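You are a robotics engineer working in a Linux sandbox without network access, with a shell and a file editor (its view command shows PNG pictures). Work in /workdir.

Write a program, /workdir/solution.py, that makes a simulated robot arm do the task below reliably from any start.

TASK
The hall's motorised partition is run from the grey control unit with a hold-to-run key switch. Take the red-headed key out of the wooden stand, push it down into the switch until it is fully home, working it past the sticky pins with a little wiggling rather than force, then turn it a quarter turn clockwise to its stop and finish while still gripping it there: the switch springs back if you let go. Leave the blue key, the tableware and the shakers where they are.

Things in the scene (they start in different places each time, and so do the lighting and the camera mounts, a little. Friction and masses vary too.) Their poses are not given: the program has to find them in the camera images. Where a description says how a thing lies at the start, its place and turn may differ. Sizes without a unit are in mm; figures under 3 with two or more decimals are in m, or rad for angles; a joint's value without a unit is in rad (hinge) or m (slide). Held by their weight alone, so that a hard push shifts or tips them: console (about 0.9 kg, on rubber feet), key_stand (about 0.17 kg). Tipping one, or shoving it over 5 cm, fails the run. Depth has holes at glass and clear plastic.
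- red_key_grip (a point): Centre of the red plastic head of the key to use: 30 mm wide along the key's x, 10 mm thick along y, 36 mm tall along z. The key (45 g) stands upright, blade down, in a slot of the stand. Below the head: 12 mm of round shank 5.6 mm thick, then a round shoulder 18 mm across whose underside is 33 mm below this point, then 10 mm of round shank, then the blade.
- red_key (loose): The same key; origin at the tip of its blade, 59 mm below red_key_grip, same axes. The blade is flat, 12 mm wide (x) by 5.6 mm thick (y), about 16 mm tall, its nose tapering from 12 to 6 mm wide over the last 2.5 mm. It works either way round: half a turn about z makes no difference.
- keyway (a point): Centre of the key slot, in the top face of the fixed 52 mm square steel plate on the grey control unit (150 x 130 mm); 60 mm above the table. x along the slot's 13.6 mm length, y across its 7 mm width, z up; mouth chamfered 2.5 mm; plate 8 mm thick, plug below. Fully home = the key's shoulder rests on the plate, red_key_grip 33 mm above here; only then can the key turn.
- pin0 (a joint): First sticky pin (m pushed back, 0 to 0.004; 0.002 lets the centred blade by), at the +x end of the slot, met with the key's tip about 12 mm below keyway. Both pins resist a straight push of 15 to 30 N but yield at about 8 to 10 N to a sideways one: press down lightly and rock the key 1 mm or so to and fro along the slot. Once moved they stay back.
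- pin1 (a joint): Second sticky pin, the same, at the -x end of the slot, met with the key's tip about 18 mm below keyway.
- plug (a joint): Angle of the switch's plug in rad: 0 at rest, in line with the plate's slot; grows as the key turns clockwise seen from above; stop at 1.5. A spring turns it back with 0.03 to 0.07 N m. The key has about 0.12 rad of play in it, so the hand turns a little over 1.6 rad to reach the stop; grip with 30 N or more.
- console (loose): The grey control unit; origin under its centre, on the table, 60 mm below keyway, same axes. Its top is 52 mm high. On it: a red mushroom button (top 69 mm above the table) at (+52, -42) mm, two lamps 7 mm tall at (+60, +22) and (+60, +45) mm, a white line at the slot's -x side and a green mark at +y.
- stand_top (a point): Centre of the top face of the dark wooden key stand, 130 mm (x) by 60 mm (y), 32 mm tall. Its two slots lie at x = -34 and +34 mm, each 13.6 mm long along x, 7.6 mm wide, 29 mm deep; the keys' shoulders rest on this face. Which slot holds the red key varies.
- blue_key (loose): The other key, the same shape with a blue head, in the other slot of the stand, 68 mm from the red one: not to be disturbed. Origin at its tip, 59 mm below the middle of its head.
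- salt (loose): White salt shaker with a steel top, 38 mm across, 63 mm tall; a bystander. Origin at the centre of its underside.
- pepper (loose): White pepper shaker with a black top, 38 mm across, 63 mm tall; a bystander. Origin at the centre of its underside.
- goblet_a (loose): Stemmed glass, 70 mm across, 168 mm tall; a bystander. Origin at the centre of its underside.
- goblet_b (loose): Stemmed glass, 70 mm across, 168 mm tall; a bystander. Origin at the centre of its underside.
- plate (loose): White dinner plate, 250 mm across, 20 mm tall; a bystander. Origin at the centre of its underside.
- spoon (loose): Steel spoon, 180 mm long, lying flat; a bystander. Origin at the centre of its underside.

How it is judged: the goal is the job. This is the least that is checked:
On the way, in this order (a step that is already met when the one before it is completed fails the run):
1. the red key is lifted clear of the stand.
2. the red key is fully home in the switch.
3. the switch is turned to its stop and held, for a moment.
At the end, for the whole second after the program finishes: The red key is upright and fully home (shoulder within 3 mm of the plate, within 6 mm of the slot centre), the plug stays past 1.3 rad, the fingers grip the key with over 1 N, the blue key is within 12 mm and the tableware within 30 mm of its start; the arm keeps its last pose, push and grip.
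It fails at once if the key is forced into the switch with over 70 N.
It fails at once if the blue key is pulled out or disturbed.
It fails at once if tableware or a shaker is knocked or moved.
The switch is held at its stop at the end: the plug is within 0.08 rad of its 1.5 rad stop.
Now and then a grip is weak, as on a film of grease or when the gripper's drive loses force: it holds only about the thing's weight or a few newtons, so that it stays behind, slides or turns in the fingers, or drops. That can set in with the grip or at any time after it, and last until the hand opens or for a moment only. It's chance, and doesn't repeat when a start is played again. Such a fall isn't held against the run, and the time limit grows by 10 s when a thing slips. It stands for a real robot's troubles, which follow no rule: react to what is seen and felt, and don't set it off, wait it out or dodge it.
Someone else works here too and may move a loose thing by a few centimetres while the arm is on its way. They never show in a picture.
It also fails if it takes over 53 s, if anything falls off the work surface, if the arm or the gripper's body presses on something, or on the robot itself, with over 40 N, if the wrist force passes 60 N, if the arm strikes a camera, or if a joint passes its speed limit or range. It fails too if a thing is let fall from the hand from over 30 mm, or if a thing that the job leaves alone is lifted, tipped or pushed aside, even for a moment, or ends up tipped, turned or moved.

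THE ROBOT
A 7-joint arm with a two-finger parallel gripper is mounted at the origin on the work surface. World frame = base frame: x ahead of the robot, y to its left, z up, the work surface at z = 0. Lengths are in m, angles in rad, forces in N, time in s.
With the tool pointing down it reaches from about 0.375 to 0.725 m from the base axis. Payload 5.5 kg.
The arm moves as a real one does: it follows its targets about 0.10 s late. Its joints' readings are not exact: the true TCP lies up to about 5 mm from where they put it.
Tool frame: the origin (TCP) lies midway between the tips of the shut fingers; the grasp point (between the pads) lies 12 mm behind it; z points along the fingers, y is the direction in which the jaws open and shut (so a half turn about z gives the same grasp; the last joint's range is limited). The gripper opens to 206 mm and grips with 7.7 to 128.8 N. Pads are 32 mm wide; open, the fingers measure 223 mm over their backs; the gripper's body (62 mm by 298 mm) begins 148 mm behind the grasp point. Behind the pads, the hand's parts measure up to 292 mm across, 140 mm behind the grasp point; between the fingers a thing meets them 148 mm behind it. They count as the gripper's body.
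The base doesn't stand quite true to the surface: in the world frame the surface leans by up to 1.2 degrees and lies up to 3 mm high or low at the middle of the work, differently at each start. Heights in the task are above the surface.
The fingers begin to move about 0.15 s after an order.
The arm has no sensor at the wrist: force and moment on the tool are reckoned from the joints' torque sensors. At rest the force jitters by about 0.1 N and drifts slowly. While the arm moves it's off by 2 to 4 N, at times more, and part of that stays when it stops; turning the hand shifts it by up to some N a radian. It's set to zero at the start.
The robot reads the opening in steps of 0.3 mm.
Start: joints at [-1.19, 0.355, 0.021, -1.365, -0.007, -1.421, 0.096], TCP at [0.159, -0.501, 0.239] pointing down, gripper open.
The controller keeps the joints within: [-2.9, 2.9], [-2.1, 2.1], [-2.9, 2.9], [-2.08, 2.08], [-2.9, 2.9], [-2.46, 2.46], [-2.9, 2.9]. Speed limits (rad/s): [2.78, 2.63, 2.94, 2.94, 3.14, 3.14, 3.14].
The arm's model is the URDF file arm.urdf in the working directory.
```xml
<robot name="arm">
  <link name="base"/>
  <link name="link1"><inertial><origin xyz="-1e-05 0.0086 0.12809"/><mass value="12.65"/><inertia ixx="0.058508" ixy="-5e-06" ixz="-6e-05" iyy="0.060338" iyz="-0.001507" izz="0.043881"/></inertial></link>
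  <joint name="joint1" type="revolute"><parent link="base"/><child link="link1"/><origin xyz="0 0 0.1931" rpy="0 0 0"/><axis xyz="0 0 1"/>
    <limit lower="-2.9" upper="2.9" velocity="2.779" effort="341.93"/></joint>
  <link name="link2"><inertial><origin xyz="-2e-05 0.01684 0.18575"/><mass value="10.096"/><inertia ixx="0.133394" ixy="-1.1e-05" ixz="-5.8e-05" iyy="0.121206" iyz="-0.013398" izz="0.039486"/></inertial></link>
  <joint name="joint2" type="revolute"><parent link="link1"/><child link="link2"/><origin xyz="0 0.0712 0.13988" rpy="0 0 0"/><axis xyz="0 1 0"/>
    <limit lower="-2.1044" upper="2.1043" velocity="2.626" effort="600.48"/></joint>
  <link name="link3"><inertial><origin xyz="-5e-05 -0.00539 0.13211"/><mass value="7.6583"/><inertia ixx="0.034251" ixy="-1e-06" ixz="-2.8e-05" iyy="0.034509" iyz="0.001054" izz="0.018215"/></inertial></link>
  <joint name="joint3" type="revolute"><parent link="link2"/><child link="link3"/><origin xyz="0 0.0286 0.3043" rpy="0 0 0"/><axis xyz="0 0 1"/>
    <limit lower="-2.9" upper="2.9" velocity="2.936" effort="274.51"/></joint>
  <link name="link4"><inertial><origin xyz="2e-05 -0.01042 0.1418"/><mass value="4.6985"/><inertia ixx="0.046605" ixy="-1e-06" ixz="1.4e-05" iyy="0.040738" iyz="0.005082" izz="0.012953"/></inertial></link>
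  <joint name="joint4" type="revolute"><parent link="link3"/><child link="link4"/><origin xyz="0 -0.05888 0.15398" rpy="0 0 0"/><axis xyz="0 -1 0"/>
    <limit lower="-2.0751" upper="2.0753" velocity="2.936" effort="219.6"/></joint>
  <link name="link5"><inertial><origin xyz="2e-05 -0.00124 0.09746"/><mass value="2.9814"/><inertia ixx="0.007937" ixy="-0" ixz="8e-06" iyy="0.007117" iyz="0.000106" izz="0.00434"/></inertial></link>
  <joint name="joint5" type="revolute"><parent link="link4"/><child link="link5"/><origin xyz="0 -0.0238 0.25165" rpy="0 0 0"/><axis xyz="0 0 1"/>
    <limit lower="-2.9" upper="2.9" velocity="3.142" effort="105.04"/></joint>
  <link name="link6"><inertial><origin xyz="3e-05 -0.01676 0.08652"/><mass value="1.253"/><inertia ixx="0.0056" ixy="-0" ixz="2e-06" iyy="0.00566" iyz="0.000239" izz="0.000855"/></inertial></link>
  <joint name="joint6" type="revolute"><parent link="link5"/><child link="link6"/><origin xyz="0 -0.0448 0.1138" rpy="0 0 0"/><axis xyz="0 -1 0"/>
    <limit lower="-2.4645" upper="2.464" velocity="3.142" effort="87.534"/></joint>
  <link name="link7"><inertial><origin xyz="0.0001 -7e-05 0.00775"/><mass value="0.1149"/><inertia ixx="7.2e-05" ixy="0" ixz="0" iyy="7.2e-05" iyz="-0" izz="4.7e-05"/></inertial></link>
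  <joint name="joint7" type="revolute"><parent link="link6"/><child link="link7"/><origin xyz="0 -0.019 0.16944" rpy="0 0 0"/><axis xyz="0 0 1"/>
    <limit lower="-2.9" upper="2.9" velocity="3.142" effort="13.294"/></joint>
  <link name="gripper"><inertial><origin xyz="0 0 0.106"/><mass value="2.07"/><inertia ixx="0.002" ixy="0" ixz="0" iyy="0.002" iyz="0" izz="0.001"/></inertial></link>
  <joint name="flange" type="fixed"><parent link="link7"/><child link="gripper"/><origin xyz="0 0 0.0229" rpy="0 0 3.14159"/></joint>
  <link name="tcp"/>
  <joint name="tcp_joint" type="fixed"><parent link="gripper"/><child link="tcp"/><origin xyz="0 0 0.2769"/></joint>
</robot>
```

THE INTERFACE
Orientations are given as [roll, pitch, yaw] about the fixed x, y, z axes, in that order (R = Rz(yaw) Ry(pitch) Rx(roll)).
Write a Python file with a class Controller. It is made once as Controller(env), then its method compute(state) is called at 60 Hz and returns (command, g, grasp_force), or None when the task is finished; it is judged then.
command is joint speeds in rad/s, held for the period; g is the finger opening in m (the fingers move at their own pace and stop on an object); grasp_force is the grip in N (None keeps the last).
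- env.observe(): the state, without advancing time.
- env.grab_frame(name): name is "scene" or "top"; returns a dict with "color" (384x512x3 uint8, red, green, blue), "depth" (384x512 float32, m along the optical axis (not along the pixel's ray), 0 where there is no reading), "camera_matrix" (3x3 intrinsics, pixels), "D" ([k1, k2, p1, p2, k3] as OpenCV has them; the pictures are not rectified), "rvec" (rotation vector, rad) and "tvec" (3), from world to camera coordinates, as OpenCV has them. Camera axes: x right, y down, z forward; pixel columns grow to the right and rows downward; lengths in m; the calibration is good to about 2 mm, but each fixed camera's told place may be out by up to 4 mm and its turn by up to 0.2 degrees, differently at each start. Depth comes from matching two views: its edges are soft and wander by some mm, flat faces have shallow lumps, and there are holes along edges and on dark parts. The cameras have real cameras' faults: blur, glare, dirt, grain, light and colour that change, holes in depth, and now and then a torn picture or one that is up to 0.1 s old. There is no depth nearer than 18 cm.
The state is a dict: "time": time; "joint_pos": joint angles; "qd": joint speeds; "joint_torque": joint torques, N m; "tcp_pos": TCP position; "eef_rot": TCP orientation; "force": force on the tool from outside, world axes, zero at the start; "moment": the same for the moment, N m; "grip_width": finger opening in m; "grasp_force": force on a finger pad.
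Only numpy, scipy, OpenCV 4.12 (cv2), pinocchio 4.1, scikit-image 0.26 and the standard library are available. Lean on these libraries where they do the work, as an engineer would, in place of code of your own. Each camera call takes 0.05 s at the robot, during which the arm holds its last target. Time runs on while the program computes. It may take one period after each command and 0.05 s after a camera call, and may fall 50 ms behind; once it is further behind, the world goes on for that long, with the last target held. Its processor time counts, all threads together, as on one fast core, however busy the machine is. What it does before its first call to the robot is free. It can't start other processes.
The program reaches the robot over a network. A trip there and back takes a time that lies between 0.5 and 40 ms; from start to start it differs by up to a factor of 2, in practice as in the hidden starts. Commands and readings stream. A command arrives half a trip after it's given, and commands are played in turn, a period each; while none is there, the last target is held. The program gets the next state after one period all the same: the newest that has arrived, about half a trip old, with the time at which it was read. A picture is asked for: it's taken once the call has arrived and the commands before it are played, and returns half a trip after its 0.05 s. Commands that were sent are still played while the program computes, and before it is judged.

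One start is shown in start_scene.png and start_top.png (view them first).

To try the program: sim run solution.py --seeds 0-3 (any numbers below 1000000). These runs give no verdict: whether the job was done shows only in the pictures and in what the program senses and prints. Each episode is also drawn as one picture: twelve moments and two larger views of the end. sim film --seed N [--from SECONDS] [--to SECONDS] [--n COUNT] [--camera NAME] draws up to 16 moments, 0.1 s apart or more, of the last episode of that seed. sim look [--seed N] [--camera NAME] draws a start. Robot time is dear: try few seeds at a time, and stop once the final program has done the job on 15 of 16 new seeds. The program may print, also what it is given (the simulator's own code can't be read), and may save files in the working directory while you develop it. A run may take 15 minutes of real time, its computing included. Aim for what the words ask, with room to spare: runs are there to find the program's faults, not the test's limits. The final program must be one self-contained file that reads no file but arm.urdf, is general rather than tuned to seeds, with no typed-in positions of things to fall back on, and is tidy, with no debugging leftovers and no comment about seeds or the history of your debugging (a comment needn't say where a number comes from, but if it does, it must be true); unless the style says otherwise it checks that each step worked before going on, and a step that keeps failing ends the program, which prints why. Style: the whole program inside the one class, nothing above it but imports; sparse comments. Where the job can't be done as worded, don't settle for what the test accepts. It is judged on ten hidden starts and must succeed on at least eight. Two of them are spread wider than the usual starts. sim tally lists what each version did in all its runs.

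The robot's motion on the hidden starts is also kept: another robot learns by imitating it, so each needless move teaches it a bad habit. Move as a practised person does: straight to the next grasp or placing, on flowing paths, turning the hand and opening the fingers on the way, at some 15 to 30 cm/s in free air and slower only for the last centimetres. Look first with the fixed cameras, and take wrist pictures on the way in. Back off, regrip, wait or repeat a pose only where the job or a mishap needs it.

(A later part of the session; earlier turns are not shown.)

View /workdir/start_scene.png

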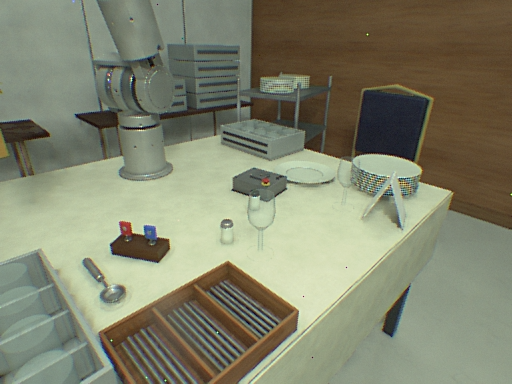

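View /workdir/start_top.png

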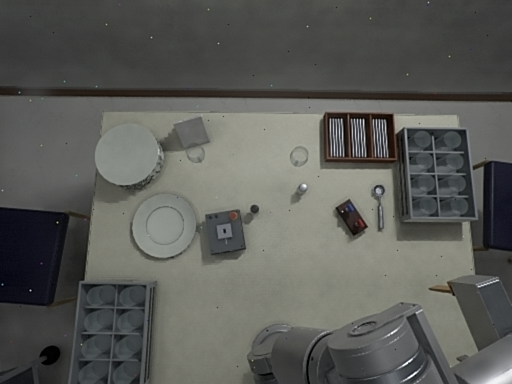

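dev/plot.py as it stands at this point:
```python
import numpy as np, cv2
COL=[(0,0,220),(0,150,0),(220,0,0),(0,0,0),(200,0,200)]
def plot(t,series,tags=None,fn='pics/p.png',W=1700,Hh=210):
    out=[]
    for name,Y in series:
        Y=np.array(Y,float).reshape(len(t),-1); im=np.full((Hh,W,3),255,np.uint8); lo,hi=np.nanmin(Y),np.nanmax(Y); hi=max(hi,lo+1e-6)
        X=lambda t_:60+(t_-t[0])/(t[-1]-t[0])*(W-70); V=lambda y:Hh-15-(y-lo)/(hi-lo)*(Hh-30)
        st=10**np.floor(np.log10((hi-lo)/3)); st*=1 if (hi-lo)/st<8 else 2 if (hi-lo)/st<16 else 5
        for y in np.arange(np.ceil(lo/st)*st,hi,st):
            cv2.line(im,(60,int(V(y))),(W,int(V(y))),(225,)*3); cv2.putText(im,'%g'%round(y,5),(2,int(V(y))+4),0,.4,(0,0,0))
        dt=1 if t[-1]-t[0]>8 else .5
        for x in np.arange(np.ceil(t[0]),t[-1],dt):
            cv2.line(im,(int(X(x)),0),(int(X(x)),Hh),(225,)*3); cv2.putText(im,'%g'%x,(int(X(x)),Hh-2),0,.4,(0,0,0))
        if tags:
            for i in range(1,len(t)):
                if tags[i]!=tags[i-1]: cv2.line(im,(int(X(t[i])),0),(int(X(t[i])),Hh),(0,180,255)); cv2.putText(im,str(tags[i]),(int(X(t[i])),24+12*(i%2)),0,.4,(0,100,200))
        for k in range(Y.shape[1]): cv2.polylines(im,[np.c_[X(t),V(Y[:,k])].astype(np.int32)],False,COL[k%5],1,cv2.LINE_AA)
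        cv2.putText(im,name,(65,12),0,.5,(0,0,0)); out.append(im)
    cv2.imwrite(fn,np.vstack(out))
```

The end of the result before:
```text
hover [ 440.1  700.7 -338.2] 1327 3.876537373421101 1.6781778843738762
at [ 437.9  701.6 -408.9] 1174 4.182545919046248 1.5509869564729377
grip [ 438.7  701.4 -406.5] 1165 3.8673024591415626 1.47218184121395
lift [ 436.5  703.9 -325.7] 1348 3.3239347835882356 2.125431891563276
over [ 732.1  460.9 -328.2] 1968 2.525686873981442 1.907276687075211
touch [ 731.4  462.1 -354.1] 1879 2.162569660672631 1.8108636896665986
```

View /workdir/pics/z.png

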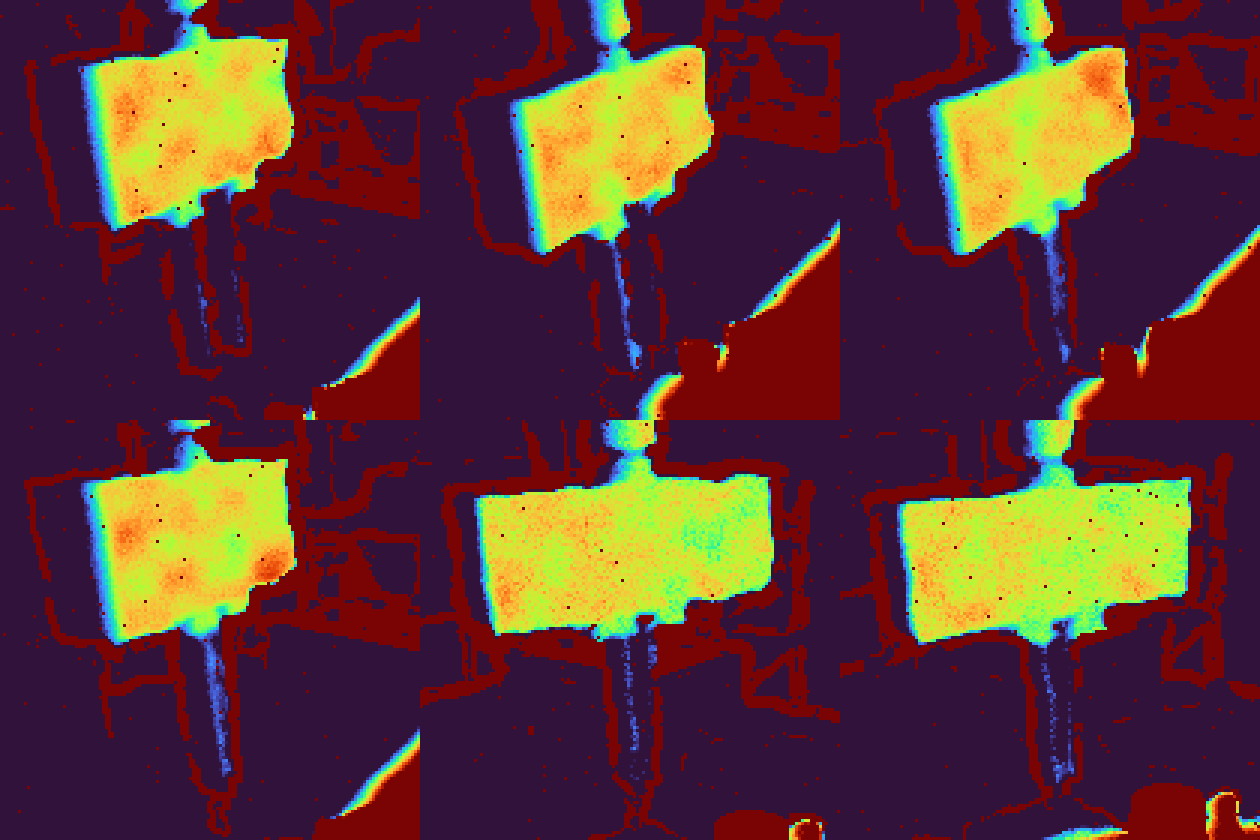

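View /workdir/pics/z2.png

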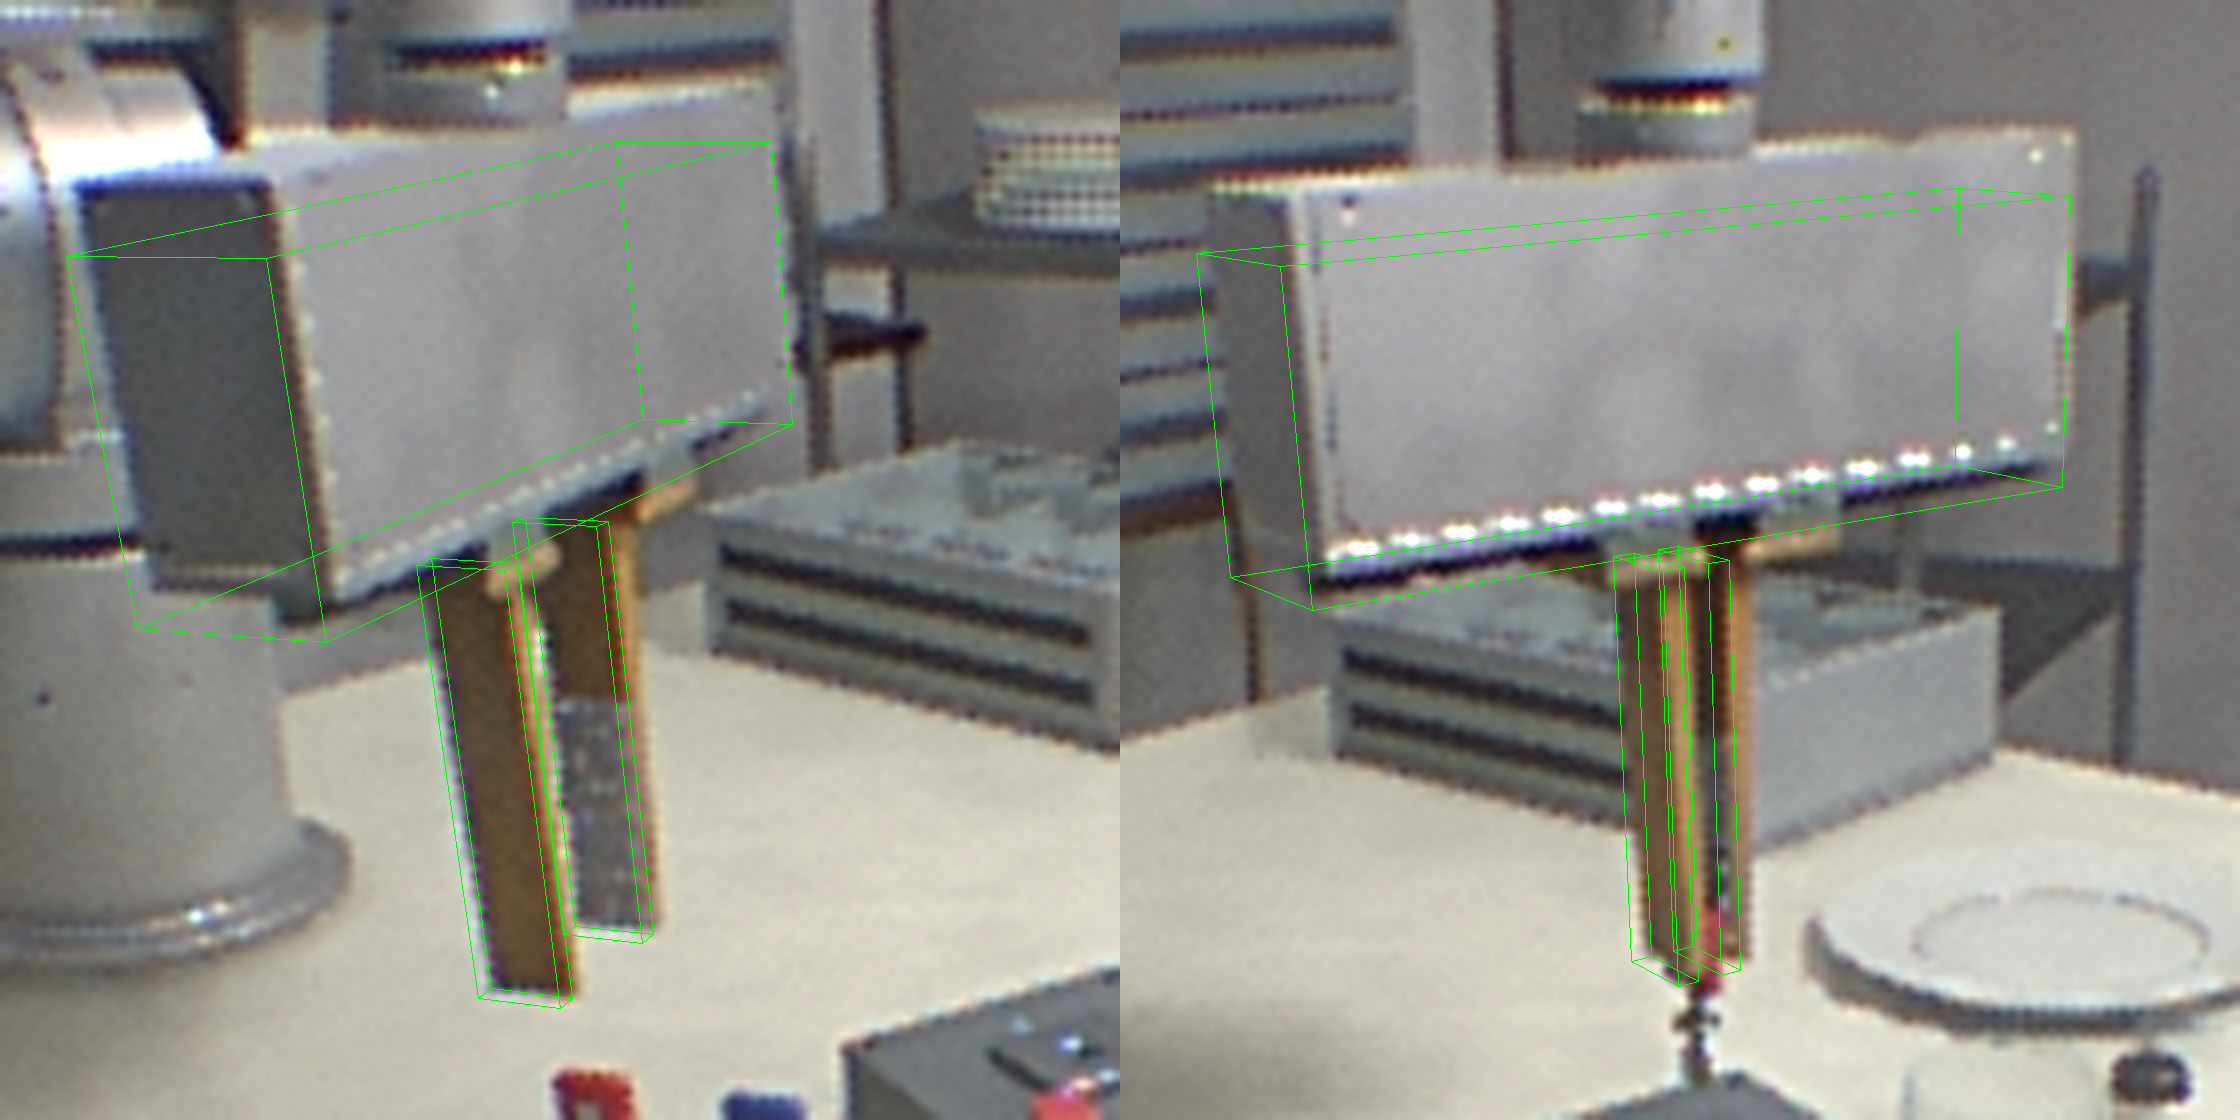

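```bash
cd /workdir; cat > solution.py <<'E'
import cv2
import numpy as np
import pinocchio as pin
from scipy import ndimage


class Controller:
    """Takes the red key from its stand, works it into the switch, turns it and holds it.

    Places are reckoned in the scene camera's idea of the world. That camera also measures
    how far the hand is from where the joints put it (self.offset), so both errors cancel.
    """

    class Failure(Exception):
        pass

    DT = 1 / 60
    DOWN = np.diag([1.0, -1.0, -1.0])
    JOINTS = [0, 1, 3, 4, 5, 6]
    JOINT_RANGE = np.array([2.9, 2.1, 2.9, 2.08, 2.9, 2.46, 2.9]) - 0.02
    JOINT_SPEED = 2.2

    CONSOLE, STAND = (0.150, 0.130, 0.052), (0.130, 0.060, 0.032)
    KEYWAY_Z, HEAD_Z, SLOT_X = 0.060, 0.065, 0.034
    BITE = 0.008  # fingertips below the middle of the key's head
    BLADE = 0.026  # tip to shoulder
    KEY_LENGTH = 0.059  # tip to the middle of the head
    FLANGE = 0.277  # the moment is given about the flange, this far behind the TCP
    OPENING, GRIP = 0.040, 70.0

    CELL, GRID_ORIGIN, GRID_SHAPE = 0.004, np.array([0.24, -0.56]), (156, 280)

    def __init__(self, env):
        self.env = env
        self.model = pin.buildModelFromUrdf("arm.urdf")
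        self.data = self.model.createData()
        self.tcp = self.model.getFrameId("tcp")
        self.console_shape = np.vstack([self.box(0.150, 0.130, 0, 0.052), self.box(0.154, 0.134, 0, 0.004)])
        self.stand_shape = self.box(0.130, 0.060, 0, 0.032)
        self.rays = {}
        self.offset = np.zeros(3)
        self.state = env.observe()
        self.q = np.array(self.state["joint_pos"])
        pin.framesForwardKinematics(self.model, self.data, self.q)
        self.pos = self.data.oMf[self.tcp].translation.copy()
        self.rot = self.data.oMf[self.tcp].rotation.copy()
        self.opening = self.state["grip_width"]
        self.job = self.run()

    def compute(self, state):
        self.state = state
        try:
            next(self.job)
            return self.joint_speeds(), self.opening, self.GRIP
        except StopIteration:
            print("Done: the key is home and held at the stop.")
        except self.Failure as why:
            print(f"Stopped: {why}.")
        return None

    # ---- the job ----

    def run(self):
        self.survey()
        yield from self.fetch_key()
        yield from self.carry_key()
        yield from self.insert_key()
        yield from self.turn_key()

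    def fetch_key(self):
        def grasp():
            axes, origin = self.frame(self.stand)
            return origin + axes @ [self.red_side * self.SLOT_X, 0, self.HEAD_Z - self.BITE], axes @ self.DOWN

        self.opening = self.OPENING
        goal, rot = grasp()
        yield from self.travel(goal + 0.05 * self.up, rot, 0.16)
        yield from self.settle()
        view = self.look("scene")
        self.stand = self.track(view, self.stand, self.stand_shape)
        self.measure_hand(view, tips=True)
        goal, rot = grasp()
        yield from self.descend(goal, rot)
        yield from self.close()

    def carry_key(self):
        axes, origin = self.frame(self.console)
        self.reach = self.KEY_LENGTH - self.BITE
        yield from self.travel(origin + (self.KEYWAY_Z + self.reach + 0.025) * self.up, axes @ self.DOWN, 0.155, rise=0.045)
        yield from self.settle()
        view = self.look("scene")
        self.console = self.track(view, self.console, self.console_shape)
        self.measure_hand(view, tips=False)
        axes, origin = self.frame(self.console)
        yield from self.descend(origin + (self.KEYWAY_Z + self.reach + 0.004) * self.up, axes @ self.DOWN)

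    def insert_key(self):
        axes, origin = self.frame(self.console)
        mouth = origin + (self.KEYWAY_Z + self.reach) * self.up
        self.tare()
        rock, phase, trail = 0.0, 0.0, []
        for tick in range(900):
            load = axes.T @ self.load()
            depth = (mouth - self.hand()) @ self.up
            trail.append(depth)
            stalled = len(trail) > 20 and depth - trail[-20] < 0.0004 and load[2] > 6
            if depth > self.BLADE - 0.003 and stalled:
                return
            step = self.comply(load, 10.0)
            if 0.009 < depth < self.BLADE - 0.003 or abs(rock) > 2e-4:
                phase += 2 * np.pi * 1.5 * self.DT
                step[0] = 0.3 * step[0] + 0.0015 * np.sin(phase) - rock
                rock = 0.0015 * np.sin(phase)
            self.pos = self.pos + axes @ step
            yield
        raise self.Failure("the key will not go home")

    def turn_key(self):
        axes, _ = self.frame(self.console)
        start, angle, speed = self.rot, 0.0, 0.0
        rest = self.state["moment"] @ self.up
        while angle < 1.9:
            twist = self.state["moment"] @ self.up - rest
            if twist > 0.45:
                break
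            speed = min(speed + 4 * self.DT, 1.2, max(0.15, 4 * (1.56 - angle)))
            angle += speed * self.DT
            self.rot = pin.exp3(-angle * self.up) @ start
            self.pos = self.pos + axes @ self.comply(axes.T @ self.load(), 6.0, free_speed=0)
            yield
        yield from self.wait(0.8)

    # ---- touch ----

    def tare(self):
        self.zero = np.array(self.state["force"]), np.array(self.state["moment"])

    def load(self):
        """Force on the key. The sideways part is taken from the moment, which is steadier."""
        force, moment = self.state["force"] - self.zero[0], self.state["moment"] - self.zero[1]
        return np.cross(self.up, moment) / (self.FLANGE + self.reach) + (force @ self.up) * self.up

    def comply(self, load, press, free_speed=0.007):
        """One period's step that gives way sideways and presses down with the given force."""
        sideways = load[:2] - np.clip(load[:2], -1.0, 1.0)
        sink = 0.0005 * (press - load[2]) + free_speed * np.clip((4 - load[2]) / 2, 0, 1)
        return np.r_[np.clip(0.0008 * sideways, -0.006, 0.006), -max(sink, -0.01)] * self.DT

    def close(self):
        self.opening = 0.0
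        for _ in range(90):
            yield
            if self.state["grasp_force"] > 0.8 * self.GRIP:
                break

    # ---- motion ----

    def hand(self, state=None):
        return (state or self.state)["tcp_pos"] + self.offset

    def joint_speeds(self):
        q = self.q.copy()
        for _ in range(2):
            jac = pin.computeFrameJacobian(self.model, self.data, q, self.tcp, pin.LOCAL_WORLD_ALIGNED)
            now = pin.updateFramePlacement(self.model, self.data, self.tcp)
            error = np.r_[self.pos - self.offset - now.translation, pin.log3(self.rot @ now.rotation.T)]
            jac = jac[:, self.JOINTS]
            q[self.JOINTS] += np.linalg.solve(jac.T @ jac + 1e-5 * np.eye(6), jac.T @ error)
        speeds = (np.clip(q, -self.JOINT_RANGE, self.JOINT_RANGE) - self.q) / self.DT
        speeds /= max(1.0, np.abs(speeds).max() / self.JOINT_SPEED)
        self.q = self.q + speeds * self.DT
        return speeds

    def wait(self, seconds):
        for _ in range(round(seconds / self.DT)):
            yield

    def settle(self):
        for _ in range(20):
            yield
            if np.abs(self.state["qd"]).max() < 0.02:
                return

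    @staticmethod
    def ease(t, duration, ramp=0.45):
        """Share of a move done at time t: smooth ramps with a steady speed between them."""
        ramp = min(ramp, duration / 2)

        def run_up(s):
            u = np.clip(s / ramp, 0, 1)
            return ramp * (u**3 - u**4 / 2) + max(s - ramp, 0)

        return (run_up(t) - run_up(t - duration + ramp)) / (duration - ramp)

    def blend(self, legs, rot, turn_time, bow=0.0):
        """Overlapping legs (shift, start, duration); the hand turns and bows during turn_time."""
        pos0, rot0 = self.pos, self.rot
        turn = pin.log3(rot @ rot0.T)
        for tick in range(1, int(max(t0 + span for _, t0, span in legs) / self.DT) + 2):
            t = tick * self.DT
            share = self.ease(t - turn_time[0], turn_time[1])
            self.pos = pos0 + sum(shift * self.ease(t - t0, span) for shift, t0, span in legs) + bow * np.sin(np.pi * share)
            self.rot = pin.exp3(share * turn) @ rot0
            yield

    def travel(self, goal, rot, height, rise=0.0):
        """Up by `rise` at least before leaving, across at `height` round any glass, and down."""
        bow, height = self.route(self.pos, goal, height)
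        lift = max(height - self.height(self.pos), 0.0)
        drop = max(height - self.height(goal), 0.0)
        across = goal + drop * self.up - self.pos - lift * self.up
        angle = np.linalg.norm(pin.log3(rot @ self.rot.T))
        t_lift, t_drop = 0.45 + lift / 0.25, 0.45 + drop / 0.2
        t_across = 0.45 + max((np.linalg.norm(across) + np.linalg.norm(bow)) / 0.28, angle / 1.2, 0.2)
        t0 = 0.5 * t_lift if rise else 0.0
        legs = [(lift * self.up, 0, t_lift), (across, t0, t_across), (-drop * self.up, max(t0 + t_across - 0.45, 0), t_drop)]
        yield from self.blend(legs, rot, (t0, t_across), bow)

    def descend(self, goal, rot):
        """Line up over the goal, then come straight down."""
        drop = ((self.pos - goal) @ self.up) * self.up
        aside = goal + drop - self.pos
        far = np.linalg.norm(aside) + 0.05 * np.linalg.norm(pin.log3(rot @ self.rot.T))
        t_aside = 0.3 + far / 0.12
        t0 = 0.0 if far < 0.012 else t_aside - 0.25
        yield from self.blend([(aside, 0, t_aside), (-drop, t0, 0.4 + np.linalg.norm(drop) / 0.12)], rot, (0, t_aside))

    def route(self, start, goal, height):
        """The least sideways bow that keeps clear of tall things, or else a height above them."""
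        share = np.linspace(0, 1, 40)[:, None]
        line = start + share * (goal - start)
        side = np.cross(self.up, goal - start)
        side /= np.linalg.norm(side) + 1e-9
        for amount in sorted(np.arange(-0.12, 0.121, 0.02), key=abs):
            path = line + amount * side * np.sin(np.pi * share)
            room = ndimage.map_coordinates(self.clearance, ((path[:, :2] - self.GRID_ORIGIN) / self.CELL).T, order=0, cval=1.0)
            radius = np.hypot(path[:, 0], path[:, 1])
            if room.min() >= min(0.06, 0.9 * room[0], 0.9 * room[-1]) and 0.33 < radius.min() and radius.max() < 0.76:
                return amount * side, height
        return np.zeros(3), height + 0.10

    # ---- geometry ----

    @staticmethod
    def box(length, width, z0, z1):
        return np.array([[a * length / 2, b * width / 2, z] for z in (z0, z1) for a in (-1, 1) for b in (-1, 1)])

    def height(self, points, table=None):
        table = self.table if table is None else table
        return points[..., 2] - points[..., :2] @ table[:2] - table[2]

    def frame(self, pose):
        """Axes and origin of a thing standing on the table at pose = (x, y, yaw)."""
        y = np.cross(self.up, [np.cos(pose[2]), np.sin(pose[2]), 0])
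        y /= np.linalg.norm(y)
        return np.c_[np.cross(y, self.up), y, self.up], np.r_[pose[:2], pose[:2] @ self.table[:2] + self.table[2]]

    def place(self, pose, points):
        axes, origin = self.frame(pose)
        return points @ axes.T + origin

    @staticmethod
    def project(view, points):
        flat = np.ascontiguousarray(points, float).reshape(-1, 3)
        pixels = cv2.projectPoints(flat, view["rvec"], view["tvec"], view["camera_matrix"], view["D"])[0]
        return pixels.reshape(*np.shape(points)[:-1], 2)

    @staticmethod
    def sample(image, pixels, how=cv2.INTER_LINEAR):
        return cv2.remap(image, np.asarray(pixels, np.float32), None, how)

    # ---- vision ----

    def look(self, name):
        view = dict(self.env.grab_frame(name))
        view["state"] = self.env.observe()
        if name not in self.rays:
            rows, cols = view["depth"].shape
            pixels = np.mgrid[:rows, :cols][::-1].reshape(2, -1).T.astype(np.float32)
            flat = cv2.undistortPoints(pixels[:, None], view["camera_matrix"], view["D"])
            self.rays[name] = np.dstack([flat.reshape(rows, cols, 2), np.ones((rows, cols), np.float32)])
        rot = cv2.Rodrigues(view["rvec"])[0]
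        view["eye"] = -rot.T @ view["tvec"]
        view["points"] = cv2.transform(self.rays[name] * view["depth"][..., None], np.c_[rot.T, view["eye"]])
        view["grey"] = cv2.GaussianBlur(cv2.transform(view["color"].astype(np.float32), np.array([[0, 0.6, 0.4]])), (0, 0), 0.6)
        return view

    def survey(self):
        for _ in range(4):
            top, scene = self.look("top"), self.look("scene")
            self.table = self.fit_table(scene)
            self.up = np.r_[-self.table[:2], 1] / np.linalg.norm(np.r_[self.table[:2], 1])
            heights = self.height_map(top)
            console, stand = self.find_box(heights, *self.CONSOLE), self.find_box(heights, *self.STAND)
            if console is None or stand is None:
                continue
            self.console = self.fit_pose(top, console, self.console_shape)[0]
            self.stand = self.fit_pose(top, stand, self.stand_shape)[0]
            self.red_side = self.find_red_side(top)
            if self.red_side:
                self.map_tall_things(top, scene, heights)
                return
        raise self.Failure("cannot find the control unit, the stand and the red key")

    def fit_table(self, view):
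        points = view["points"][::2, ::2].reshape(-1, 3).astype(float)
        points = points[(abs(points[:, 0] - 0.52) < 0.26) & (abs(points[:, 1]) < 0.45) & (abs(points[:, 2]) < 0.03)]
        basis, flat = np.c_[points[:, :2], np.ones(len(points))], slice(None)
        for limit in (0.010, 0.006, 0.005, 0.005):
            table = np.linalg.lstsq(basis[flat], points[flat, 2], rcond=None)[0]
            flat = abs(self.height(points, table)) < limit
        return table

    def height_map(self, view):
        points = view["points"][view["depth"] > 0]
        cells = np.round((points[:, :2] - self.GRID_ORIGIN) / self.CELL).astype(int)
        inside = ((cells >= 0) & (cells < self.GRID_SHAPE)).all(1)
        heights = np.full(self.GRID_SHAPE, np.nan, np.float32)
        np.fmax.at(heights, tuple(cells[inside].T), self.height(points[inside], self.fit_table(view)))
        return heights

    def find_box(self, heights, length, width, tall):
        """Best place for a flat top of this size and height with lower ground all round it."""
        on_top = ((heights > tall - 0.013) & (heights < tall + 0.02)).astype(np.float32) - (heights <= tall - 0.013)
        lower = (heights < tall - 0.015).astype(np.float32) - (heights >= tall - 0.015)
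        on_top, lower = (cv2.blur(image, (3, 3))[::2, ::2] for image in (on_top, lower))
        cell, best, pose = 2 * self.CELL, 0.8, None
        a, b = np.mgrid[-14:15, -14:15] * cell
        for yaw in np.radians(np.arange(-90, 90, 6)):
            out = np.maximum(abs(a * np.cos(yaw) + b * np.sin(yaw)) - length / 2, abs(b * np.cos(yaw) - a * np.sin(yaw)) - width / 2)
            inner, ring = out < -0.002, (out > 0.003) & (out < 0.016)
            score = cv2.filter2D(on_top, -1, inner / inner.sum()) + cv2.filter2D(lower, -1, ring / ring.sum())
            _, peak, _, (j, i) = cv2.minMaxLoc(score)
            if peak > best:
                best, pose = peak, np.r_[self.GRID_ORIGIN + cell * np.array([i, j]), yaw]
        return pose

    def find_red_side(self, view):
        head = np.mgrid[-0.012:0.0121:0.004, -0.004:0.0041:0.004, 0.06:0.081:0.01].reshape(3, -1).T
        heads = np.array([self.place(self.stand, head + [side * self.SLOT_X, 0, 0]) for side in (-1, 1)])
        colour = self.sample(view["color"], self.project(view, heads)).mean(1)
        contrast = np.diff(colour[:, 0] - colour[:, 2])[0]
        return int(np.sign(contrast)) if abs(contrast) > 10 else 0

    def map_tall_things(self, top, scene, heights):
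        """Distance to the nearest tall thing. Glass is where both cameras lack depth."""
        cells = np.moveaxis(np.indices(self.GRID_SHAPE), 0, -1)[::2, ::2] * self.CELL + self.GRID_ORIGIN
        bowls = np.dstack([cells, np.full(cells.shape[:2], 0.135)])
        glass = True
        for view in (top, scene):
            holes = cv2.medianBlur((view["depth"] == 0).astype(np.uint8), 5)
            glass = glass & (self.sample(holes, self.project(view, bowls), cv2.INTER_NEAREST) > 0)
        tall = ndimage.binary_opening(glass | (heights[::2, ::2] > 0.10), np.ones((2, 2)))
        self.clearance = cv2.distanceTransform((~tall.repeat(2, 0).repeat(2, 1)).astype(np.uint8), cv2.DIST_L2, 5) * self.CELL

    def outline(self, view, corners, placed, keep=lambda a, b: True):
        """Points along a convex shape's silhouette, and their outward normals in the picture."""
        pixels = self.project(view, placed)
        hull = cv2.convexHull(pixels.astype(np.float32), returnPoints=False)[:, 0]
        points, normals = [], []
        for a, b in zip(hull, np.roll(hull, -1)):
            edge = pixels[b] - pixels[a]
            length = np.linalg.norm(edge)
            if length > 5 and keep(corners[a], corners[b]):
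                along = np.arange(2, length - 1.5)[:, None] / length
                points.append(corners[a] + along * (corners[b] - corners[a]))
                normals.append(np.tile([edge[1] / length, -edge[0] / length], (len(along), 1)))
        return np.vstack(points), np.vstack(normals)

    def fit_outline(self, view, corners, place, guess, stiffness=(0, 0, 0), keep=lambda a, b: True):
        """Fit three parameters so that a shape's silhouette lies on dark-to-light edges.

        Returns them, and the share of the silhouette that found its edge.
        """
        params = np.array(guess, float)
        prior = np.diag(np.r_[stiffness, 1.0])
        for reach in (4.0, 2.5, 1.5):
            points, normals = self.outline(view, corners, place(params, corners), keep)
            pixels = self.project(view, place(params, points))
            steps = np.arange(-reach - 0.5, reach + 0.51, 0.25)
            profile = self.sample(view["grey"], pixels[:, None] + steps[:, None] * normals[:, None], cv2.INTER_CUBIC)
            slope = profile[:, 4:] - profile[:, :-4]
            shift = steps[2:-2][slope.argmax(1)]
            trust = np.clip(slope.max(1) / max(np.percentile(slope.max(1), 60), 5), 0, 1) * (abs(shift) < reach)
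            moved = [self.project(view, place(params + 1e-4 * e, points)) - pixels for e in np.eye(3)]
            # The last column lets the silhouette swell or shrink, as blur and glare make it do.
            jac = np.c_[np.sum(np.array(moved) * normals, 2).T / 1e-4, np.ones(len(points))]
            pull, weight = prior @ np.r_[guess - params, 0], trust
            for _ in range(6):
                step = np.linalg.lstsq(np.vstack([jac * weight[:, None], prior]), np.r_[shift * weight, pull], rcond=None)[0]
                miss = shift - jac @ step
                weight = trust / np.hypot(1, miss / 0.4)
            params += step[:3]
        return params, np.mean((abs(miss) < 0.6) & (trust > 0.3))

    def fit_pose(self, view, guess, shape):
        return self.fit_outline(view, shape, self.place, guess)

    def track(self, view, pose, shape):
        """Find a thing again, allowing for its having been moved by some centimetres."""
        gradient = np.dstack([cv2.Sobel(view["grey"], -1, 1, 0), cv2.Sobel(view["grey"], -1, 0, 1)])
        gradient /= np.linalg.norm(gradient, axis=2, keepdims=True) + 40
        shifts = np.mgrid[-0.07:0.071:0.005, -0.07:0.071:0.005].reshape(2, -1).T
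        best, start = -np.inf, pose
        for turn in np.radians(np.arange(-24, 25, 6)):
            turned = pose + [0, 0, turn]
            points, normals = (a[::3] for a in self.outline(view, shape, self.place(turned, shape)))
            here, along_x, along_y = (self.project(view, self.place(turned + 0.01 * e, points)) for e in np.eye(4, 3, -1))
            pixels = here + np.tensordot(shifts / 0.01, [along_x - here, along_y - here], 1)
            score = np.einsum("ijk,jk->i", self.sample(gradient, pixels), normals) / len(points)
            if score.max() > best:
                best, start = score.max(), turned + np.r_[shifts[score.argmax()], 0]
        found, quality = self.fit_pose(view, start, shape)
        print("track", np.round((found - pose) * [1e3, 1e3, 57.3], 1), round(best, 2), round(quality, 2))
        return found if quality > 0.45 else pose

    def measure_hand(self, view, tips):
        """Update self.offset from the fingers' silhouette and the depth of the gripper's body."""
        state = view["state"]
        rot, tcp = pin.rpy.rpyToMatrix(state["eef_rot"]), state["tcp_pos"]
        finger = self.box(0.032, 0.0085, -0.07, 0)
        gap = np.array([0, state["grip_width"] / 2 + 0.00425, 0])

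        def real_edge(a, b):
            return a[2] != b[2] or (tips and a[2] == 0 and a[1] * b[1] > 0)

        def place(offset, points):
            return points @ rot.T + tcp + offset

        offset, quality = self.fit_outline(view, np.vstack([finger + gap, finger - gap]), place, self.offset, (30, 30, 30), real_edge)
        if quality < 0.4:
            offset = self.offset
        sight = view["eye"] - tcp
        slide = sight / np.linalg.norm(sight[:2]) * [1, 1, tips]
        local = (view["points"][::2, ::2].reshape(-1, 3) - tcp - offset) @ rot
        local = local[abs(local[:, 2] + 0.23) < 0.04]
        gaps, gains, counts = [], [], []
        for axis, half, span in ((0, 0.031, 0.125), (1, 0.149, 0.015)):
            side = np.sign(sight @ rot[:, axis])
            proud = side * local[:, axis] - half
            face = (abs(proud) < 0.015) & (abs(local[:, 1 - axis]) < span)
            if face.sum() > 15:
                gaps.append(np.median(proud[face]))
                gains.append(side * slide @ rot[:, axis])
                counts.append(face.sum())
        gaps, gains, counts = np.array([gaps, gains, counts])
        offset = offset + slide * np.sum(counts * gains * gaps) / (np.sum(counts * gains**2) + 2)
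        print("hand", np.round(offset * 1e3, 1), round(quality, 2), np.round(gaps * 1e3, 1), np.round(gains, 2), counts)
        self.pos = self.pos + offset - self.offset
        self.offset = offset
E
cat > dev/wrap.py <<'E'

import pickle, time, os
Base = Controller
class Controller(Base):
    def __init__(s, env):
        s.log=[]; s.views=[]; s.notes={}
        Base.__init__(s, env)
    def look(s, name):
        v=Base.look(s,name)
        s.views.append(dict({k:v[k] for k in('color','depth','camera_matrix','D','rvec','tvec','state')},name=name,tag=s.tagname(),mem=s.mem()))
        return v
    def mem(s): return {k:np.array(getattr(s,k)) for k in('table','up','console','stand','red_side','offset','reach') if hasattr(s,k)}
    def tagname(s):
        g=s.job; names=[]
        while g is not None and hasattr(g,'gi_code'): names.append(g.gi_code.co_name); g=g.gi_yieldfrom
        return '/'.join(n[:6] for n in names[1:])
    def compute(s, st):
        r=Base.compute(s,st)
        s.log.append(dict(st,pos=s.pos.copy(),rot=s.rot.copy(),offset=s.offset.copy(),g=s.opening,tag=s.tagname(),load=s.load() if hasattr(s,'zero') and hasattr(s,'reach') else np.zeros(3),console=getattr(s,'console',None)))
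        if r is None or len(s.log)%SAVE==0:
            if r is None: s.look('scene'); s.look('top')
            if not hasattr(s,'fn'): s.fn='data/r_%d.pkl'%time.time_ns(); print(s.fn)
            pickle.dump(dict(log=s.log,views=s.views,mem=s.mem()),open(s.fn,'wb'))
        return r
SAVE=100000
E
cat > dev/go.sh <<'E'
cd /workdir; cat solution.py dev/wrap.py $2 > dev/dbg.py; sim run dev/dbg.py --seeds $1 | tee dev/last.txt | grep -v "drawn, picture\|printed:" | sed 's/peaks (forces.*limit): //'
awk '/^seed [0-9]+:/{s=$2; sub(":","",s)} /data\/r_/{system("mv "$1" data/s"s".pkl")}' dev/last.txt
E
cat > dev/vl.py <<'E'
import sys,pickle,numpy as np
sys.path.insert(0,'dev'); from plot import plot
import pinocchio as pin
D=pickle.load(open(f'data/s{sys.argv[1]}.pkl','rb')); log=D['log']; m=D['mem']
t0=float(sys.argv[2]) if len(sys.argv)>2 else 0; t1=float(sys.argv[3]) if len(sys.argv)>3 else 99
log=[l for l in log if t0<=l['time']<=t1]
A=lambda k:np.array([l[k] for l in log]); t=A('time')
c=m['console']; up=m['up']; y=np.cross(up,[np.cos(c[2]),np.sin(c[2]),0]); R=np.c_[np.cross(y,up),y,up]; o=np.r_[c[:2],c[:2]@m['table'][:2]+m['table'][2]]+up*.111
h=(A('tcp_pos')+A('offset')-o)@R*1e3; p=(A('pos')-o)@R*1e3
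yaw=np.unwrap(A('eef_rot')[:,2])
plot(t,[('load',A('load')@R),('F',A('force')@R),('Mz',A('moment')@up),('xy meas, cmd',np.clip(np.c_[h[:,:2],p[:,:2]],-12,12)),('z',np.clip(np.c_[h[:,2],p[:,2]],-60,50)),('yaw',c[2]-yaw),('w,gf',np.c_[np.clip(A('grip_width'),0,.03)*1e3,A('grasp_force')/5])],[l['tag'] for l in log],Hh=190)
E
bash dev/go.sh 7; python dev/vl.py 7 3
```

View /workdir/pics/p.png

```text
seed 7: stopped at 3.21 s: the program stopped with an error, or used up its computing time (3.21 s, 0.17 s of it while the program computed)
  {'wrist_N': 2.35, 'joint_speed': 0.23}
    Traceback (most recent call last):
      File "/workdir/dev/dbg.py", line 468, in compute
        r=Base.compute(s,st)
      File "/workdir/dev/dbg.py", line 53, in compute
        next(self.job)
        ~~~~^^^^^^^^^^
      File "/workdir/dev/dbg.py", line 65, in run
        yield from self.fetch_key()
      File "/workdir/dev/dbg.py", line 80, in fetch_key
        self.stand = self.track(view, self.stand, self.stand_shape)
                     ~~~~~~~~~~^^^^^^^^^^^^^^^^^^^^^^^^^^^^^^^^^^^^
      File "/workdir/dev/dbg.py", line 408, in track
        here, along_x, along_y = (self.project(view, self.place(turned + 0.01 * e, points)) for e in np.eye(4, 3, -1))
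        ^^^^^^^^^^^^^^^^^^^^^^
    ValueError: too many values to unpack (expected 3)
1 run
Traceback (most recent call last):
  File "/workdir/dev/vl.py", line 4, in <module>
    D=pickle.load(open(f'data/s{sys.argv[1]}.pkl','rb')); log=D['log']; m=D['mem']
                  ~~~~^^^^^^^^^^^^^^^^^^^^^^^^^^^^^^^^^
FileNotFoundError: [Errno 2] No such file or directory: 'data/s7.pkl'
```

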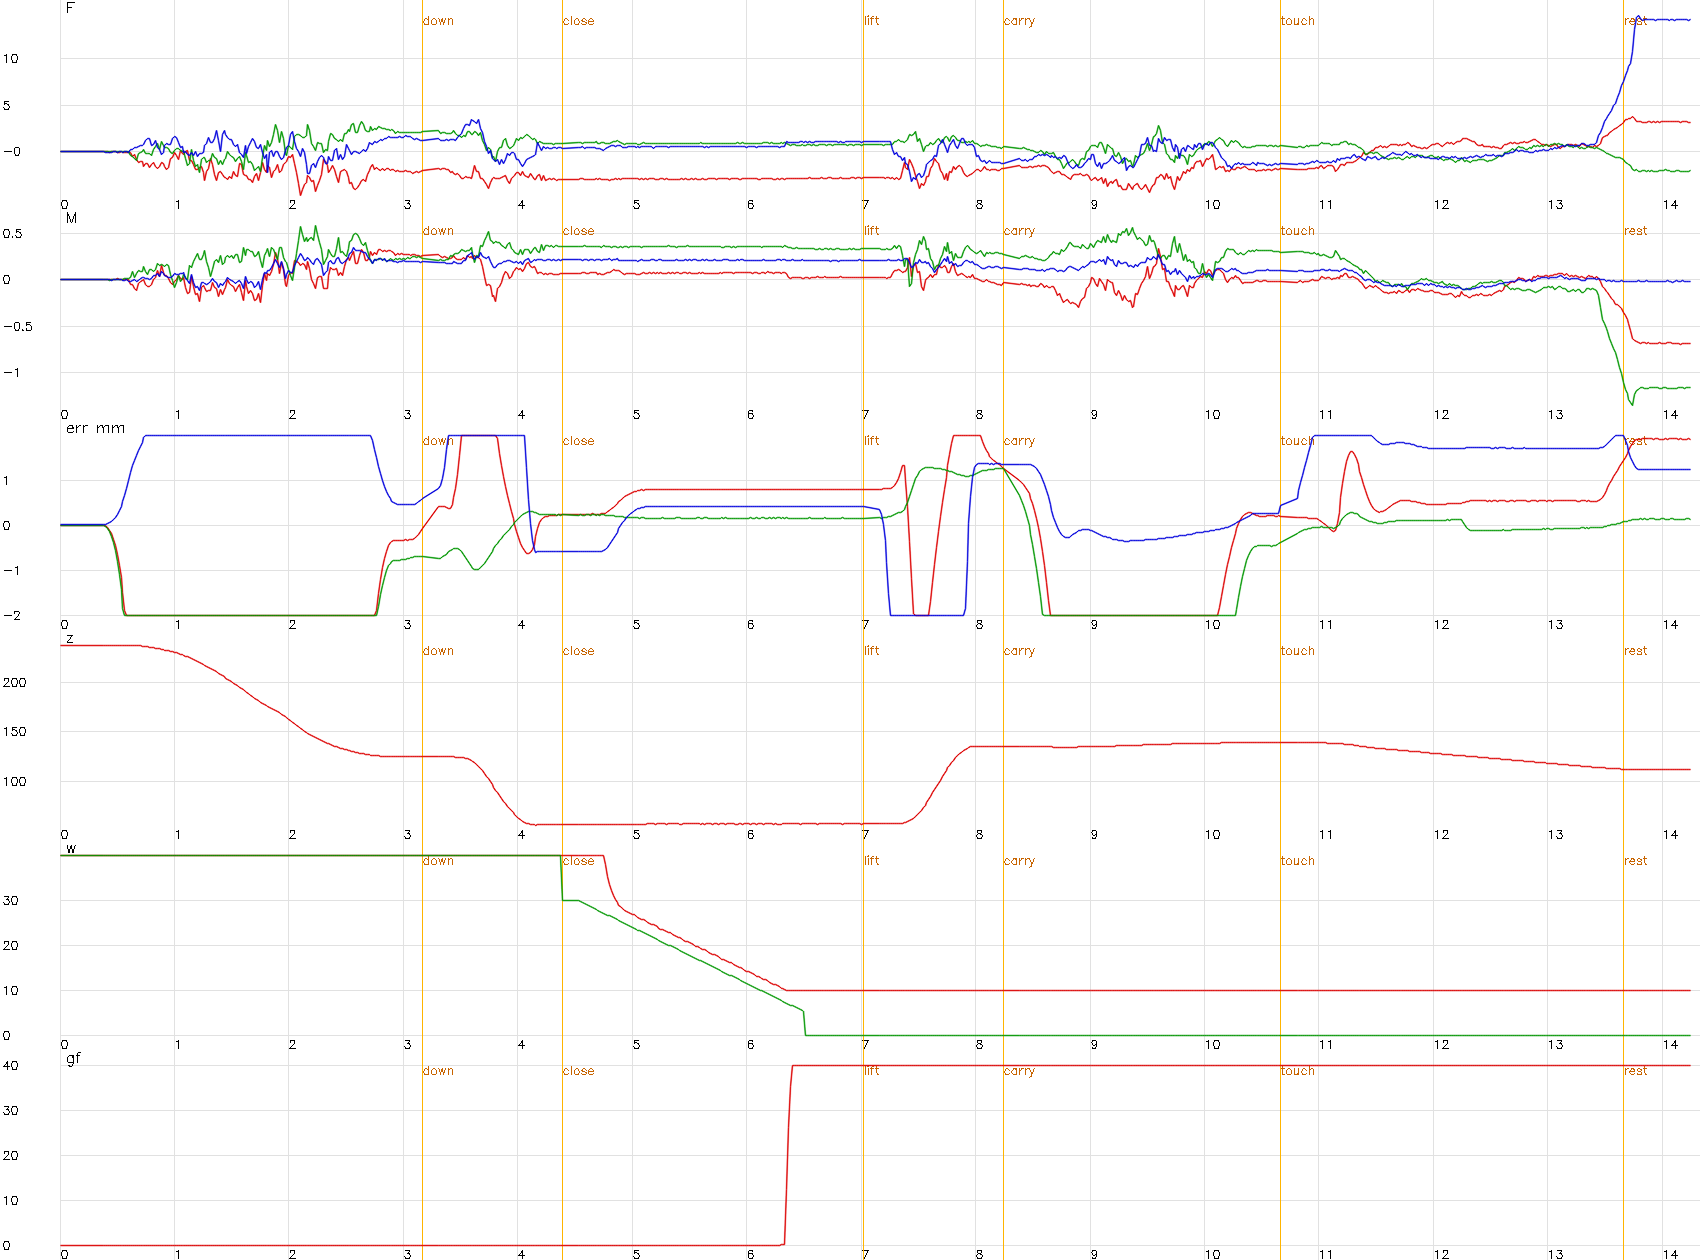

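```bash
cd /workdir; sed -i 's/np.eye(4, 3, -1)/np.eye(3, 3, -1)/' solution.py
cat > dev/off.py <<'E'
import sys,pickle,glob,time,numpy as np,cv2
sys.path.insert(0,'.'); from solution import Controller
np.set_printoptions(precision=1,suppress=True,linewidth=200)
class Env:
    def __init__(s,st): s.st=st; s.fr={}
    def observe(s): return s.st
    def grab_frame(s,n): return s.fr[n]
def load(c,name,f,st=None):
    c.env.fr[name]=f
    if st is not None: c.env.st=st
    return c.look(name)
if __name__=='__main__':
  for fn in sorted(glob.glob('data/g_*')):
    fr,st=pickle.load(open(fn,'rb')); e=Env(st); e.fr={n:fr[n][0] for n in fr}; c=Controller(e)
    t=time.process_time(); c.survey(); t1=time.process_time(); v=c.look('scene'); t2=time.process_time()
    c.track(v,c.stand+[.03,-.02,.1],c.stand_shape); t3=time.process_time(); c.track(v,c.console+[-.03,-.03,-.1],c.console_shape)
    print(c.red_side,np.round([t1-t,t2-t1,t3-t2],3)*1e3,c.route(c.frame(c.stand)[1],c.frame(c.console)[1],.155))
  log,fr,info=pickle.load(open(sorted(glob.glob('data/e_*'))[-1],'rb'))
  e=Env(fr[0][3]); e.fr={'scene':fr[0][2],'top':fr[1][2]}; c=Controller(e); c.survey()
  for tag,n,f,st in fr[2:]:
    if n=='scene': c.measure_hand(load(c,n,f,st),tag=='hover')
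E
python dev/off.py
```

```text
track [-34.7  18.1  -6.1] 0.76 0.87
track [28.2 28.5  5.5] 0.74 0.89
1 [215.   1.  16.] (array([-0.,  0.,  0.]), 0.155)
track [-32.8  25.1  -5.7] 0.76 0.76
track [28.8 35.5  5.2] 0.78 0.88
1 [171.   3.  16.] (array([-0., -0., -0.]), 0.155)
track [-27.6  19.1  -5.4] 0.71 0.76
track [34.5 30.2  5.8] 0.77 0.83
-1 [169.   1.  17.] (array([-0.,  0.,  0.]), 0.155)
track [-33.6  20.9  -5.6] 0.85 0.96
track [26.9 29.6  4.5] 0.68 0.79
1 [168.   2.  16.] (array([-0.,  0.,  0.]), 0.155)
track [-21.3  12.1  -4. ] 0.55 0.63
track [36.2 20.2  6.6] 0.74 0.88
-1 [172.   1.  16.] (array([-0.,  0.,  0.]), 0.155)
track [-30.2  22.6  -6.2] 0.62 0.74
track [34.2 32.   5.5] 0.74 0.83
1 [173.   2.  16.] (array([-0., -0.,  0.]), 0.155)
track [-25.5  21.7  -5.5] 0.85 0.95
track [36.7 30.5  6.2] 0.71 0.8
1 [179.   2.  17.] (array([-0., -0.,  0.]), 0.155)
track [-26.5  20.7  -6.1] 0.71 0.83
track [35.9 31.4  5.1] 0.77 0.94
-1 [176.   2.  15.] (array([-0.,  0.,  0.]), 0.155)
track [-26.8  17.8  -5.7] 0.68 0.8
track [32.3 30.4  5.6] 0.71 0.82
1 [160.   2.  17.] (array([-0.,  0.,  0.]), 0.155)
track [-37.3  20.4  -5.6] 0.81 0.85
track [24.3 29.   6.6] 0.8 0.91
1 [162.   1.  16.] (array([-0.,  0.,  0.]), 0.155)
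track [-26.5  15.4  -6.1] 0.72 0.77
track [36.8 25.2  5.6] 0.6 0.76
-1 [164.   1.  16.] (array([-0.,  0., -0.]), 0.155)
track [-26.2  22.2  -5.8] 0.71 0.85
track [35.5 32.   5.2] 0.64 0.84
-1 [166.   1.  17.] (array([-0., -0.,  0.]), 0.155)
hand [2.9 3.  3.4] 1.0 [0.4 2.5] [0.5 0.8] [433. 108.]
hand [3.4 2.5 3.2] 1.0 [0.9 1.2] [0.5 0.8] [399. 101.]
hand [3.3 2.6 3. ] 1.0 [-0.2  0.1] [0.5 0.8] [401. 105.]
hand [2.8 2.9 2.7] 0.88 [-0.7  1.6] [0.5 0.8] [439. 124.]
hand [3.2 2.8 2.7] 0.85 [-0.4  0.5] [0.8 0.5] [661.  37.]
hand [3.  3.6 2.6] 1.0 [-2.4 -0.7] [0.8 0.5] [626.  42.]
```

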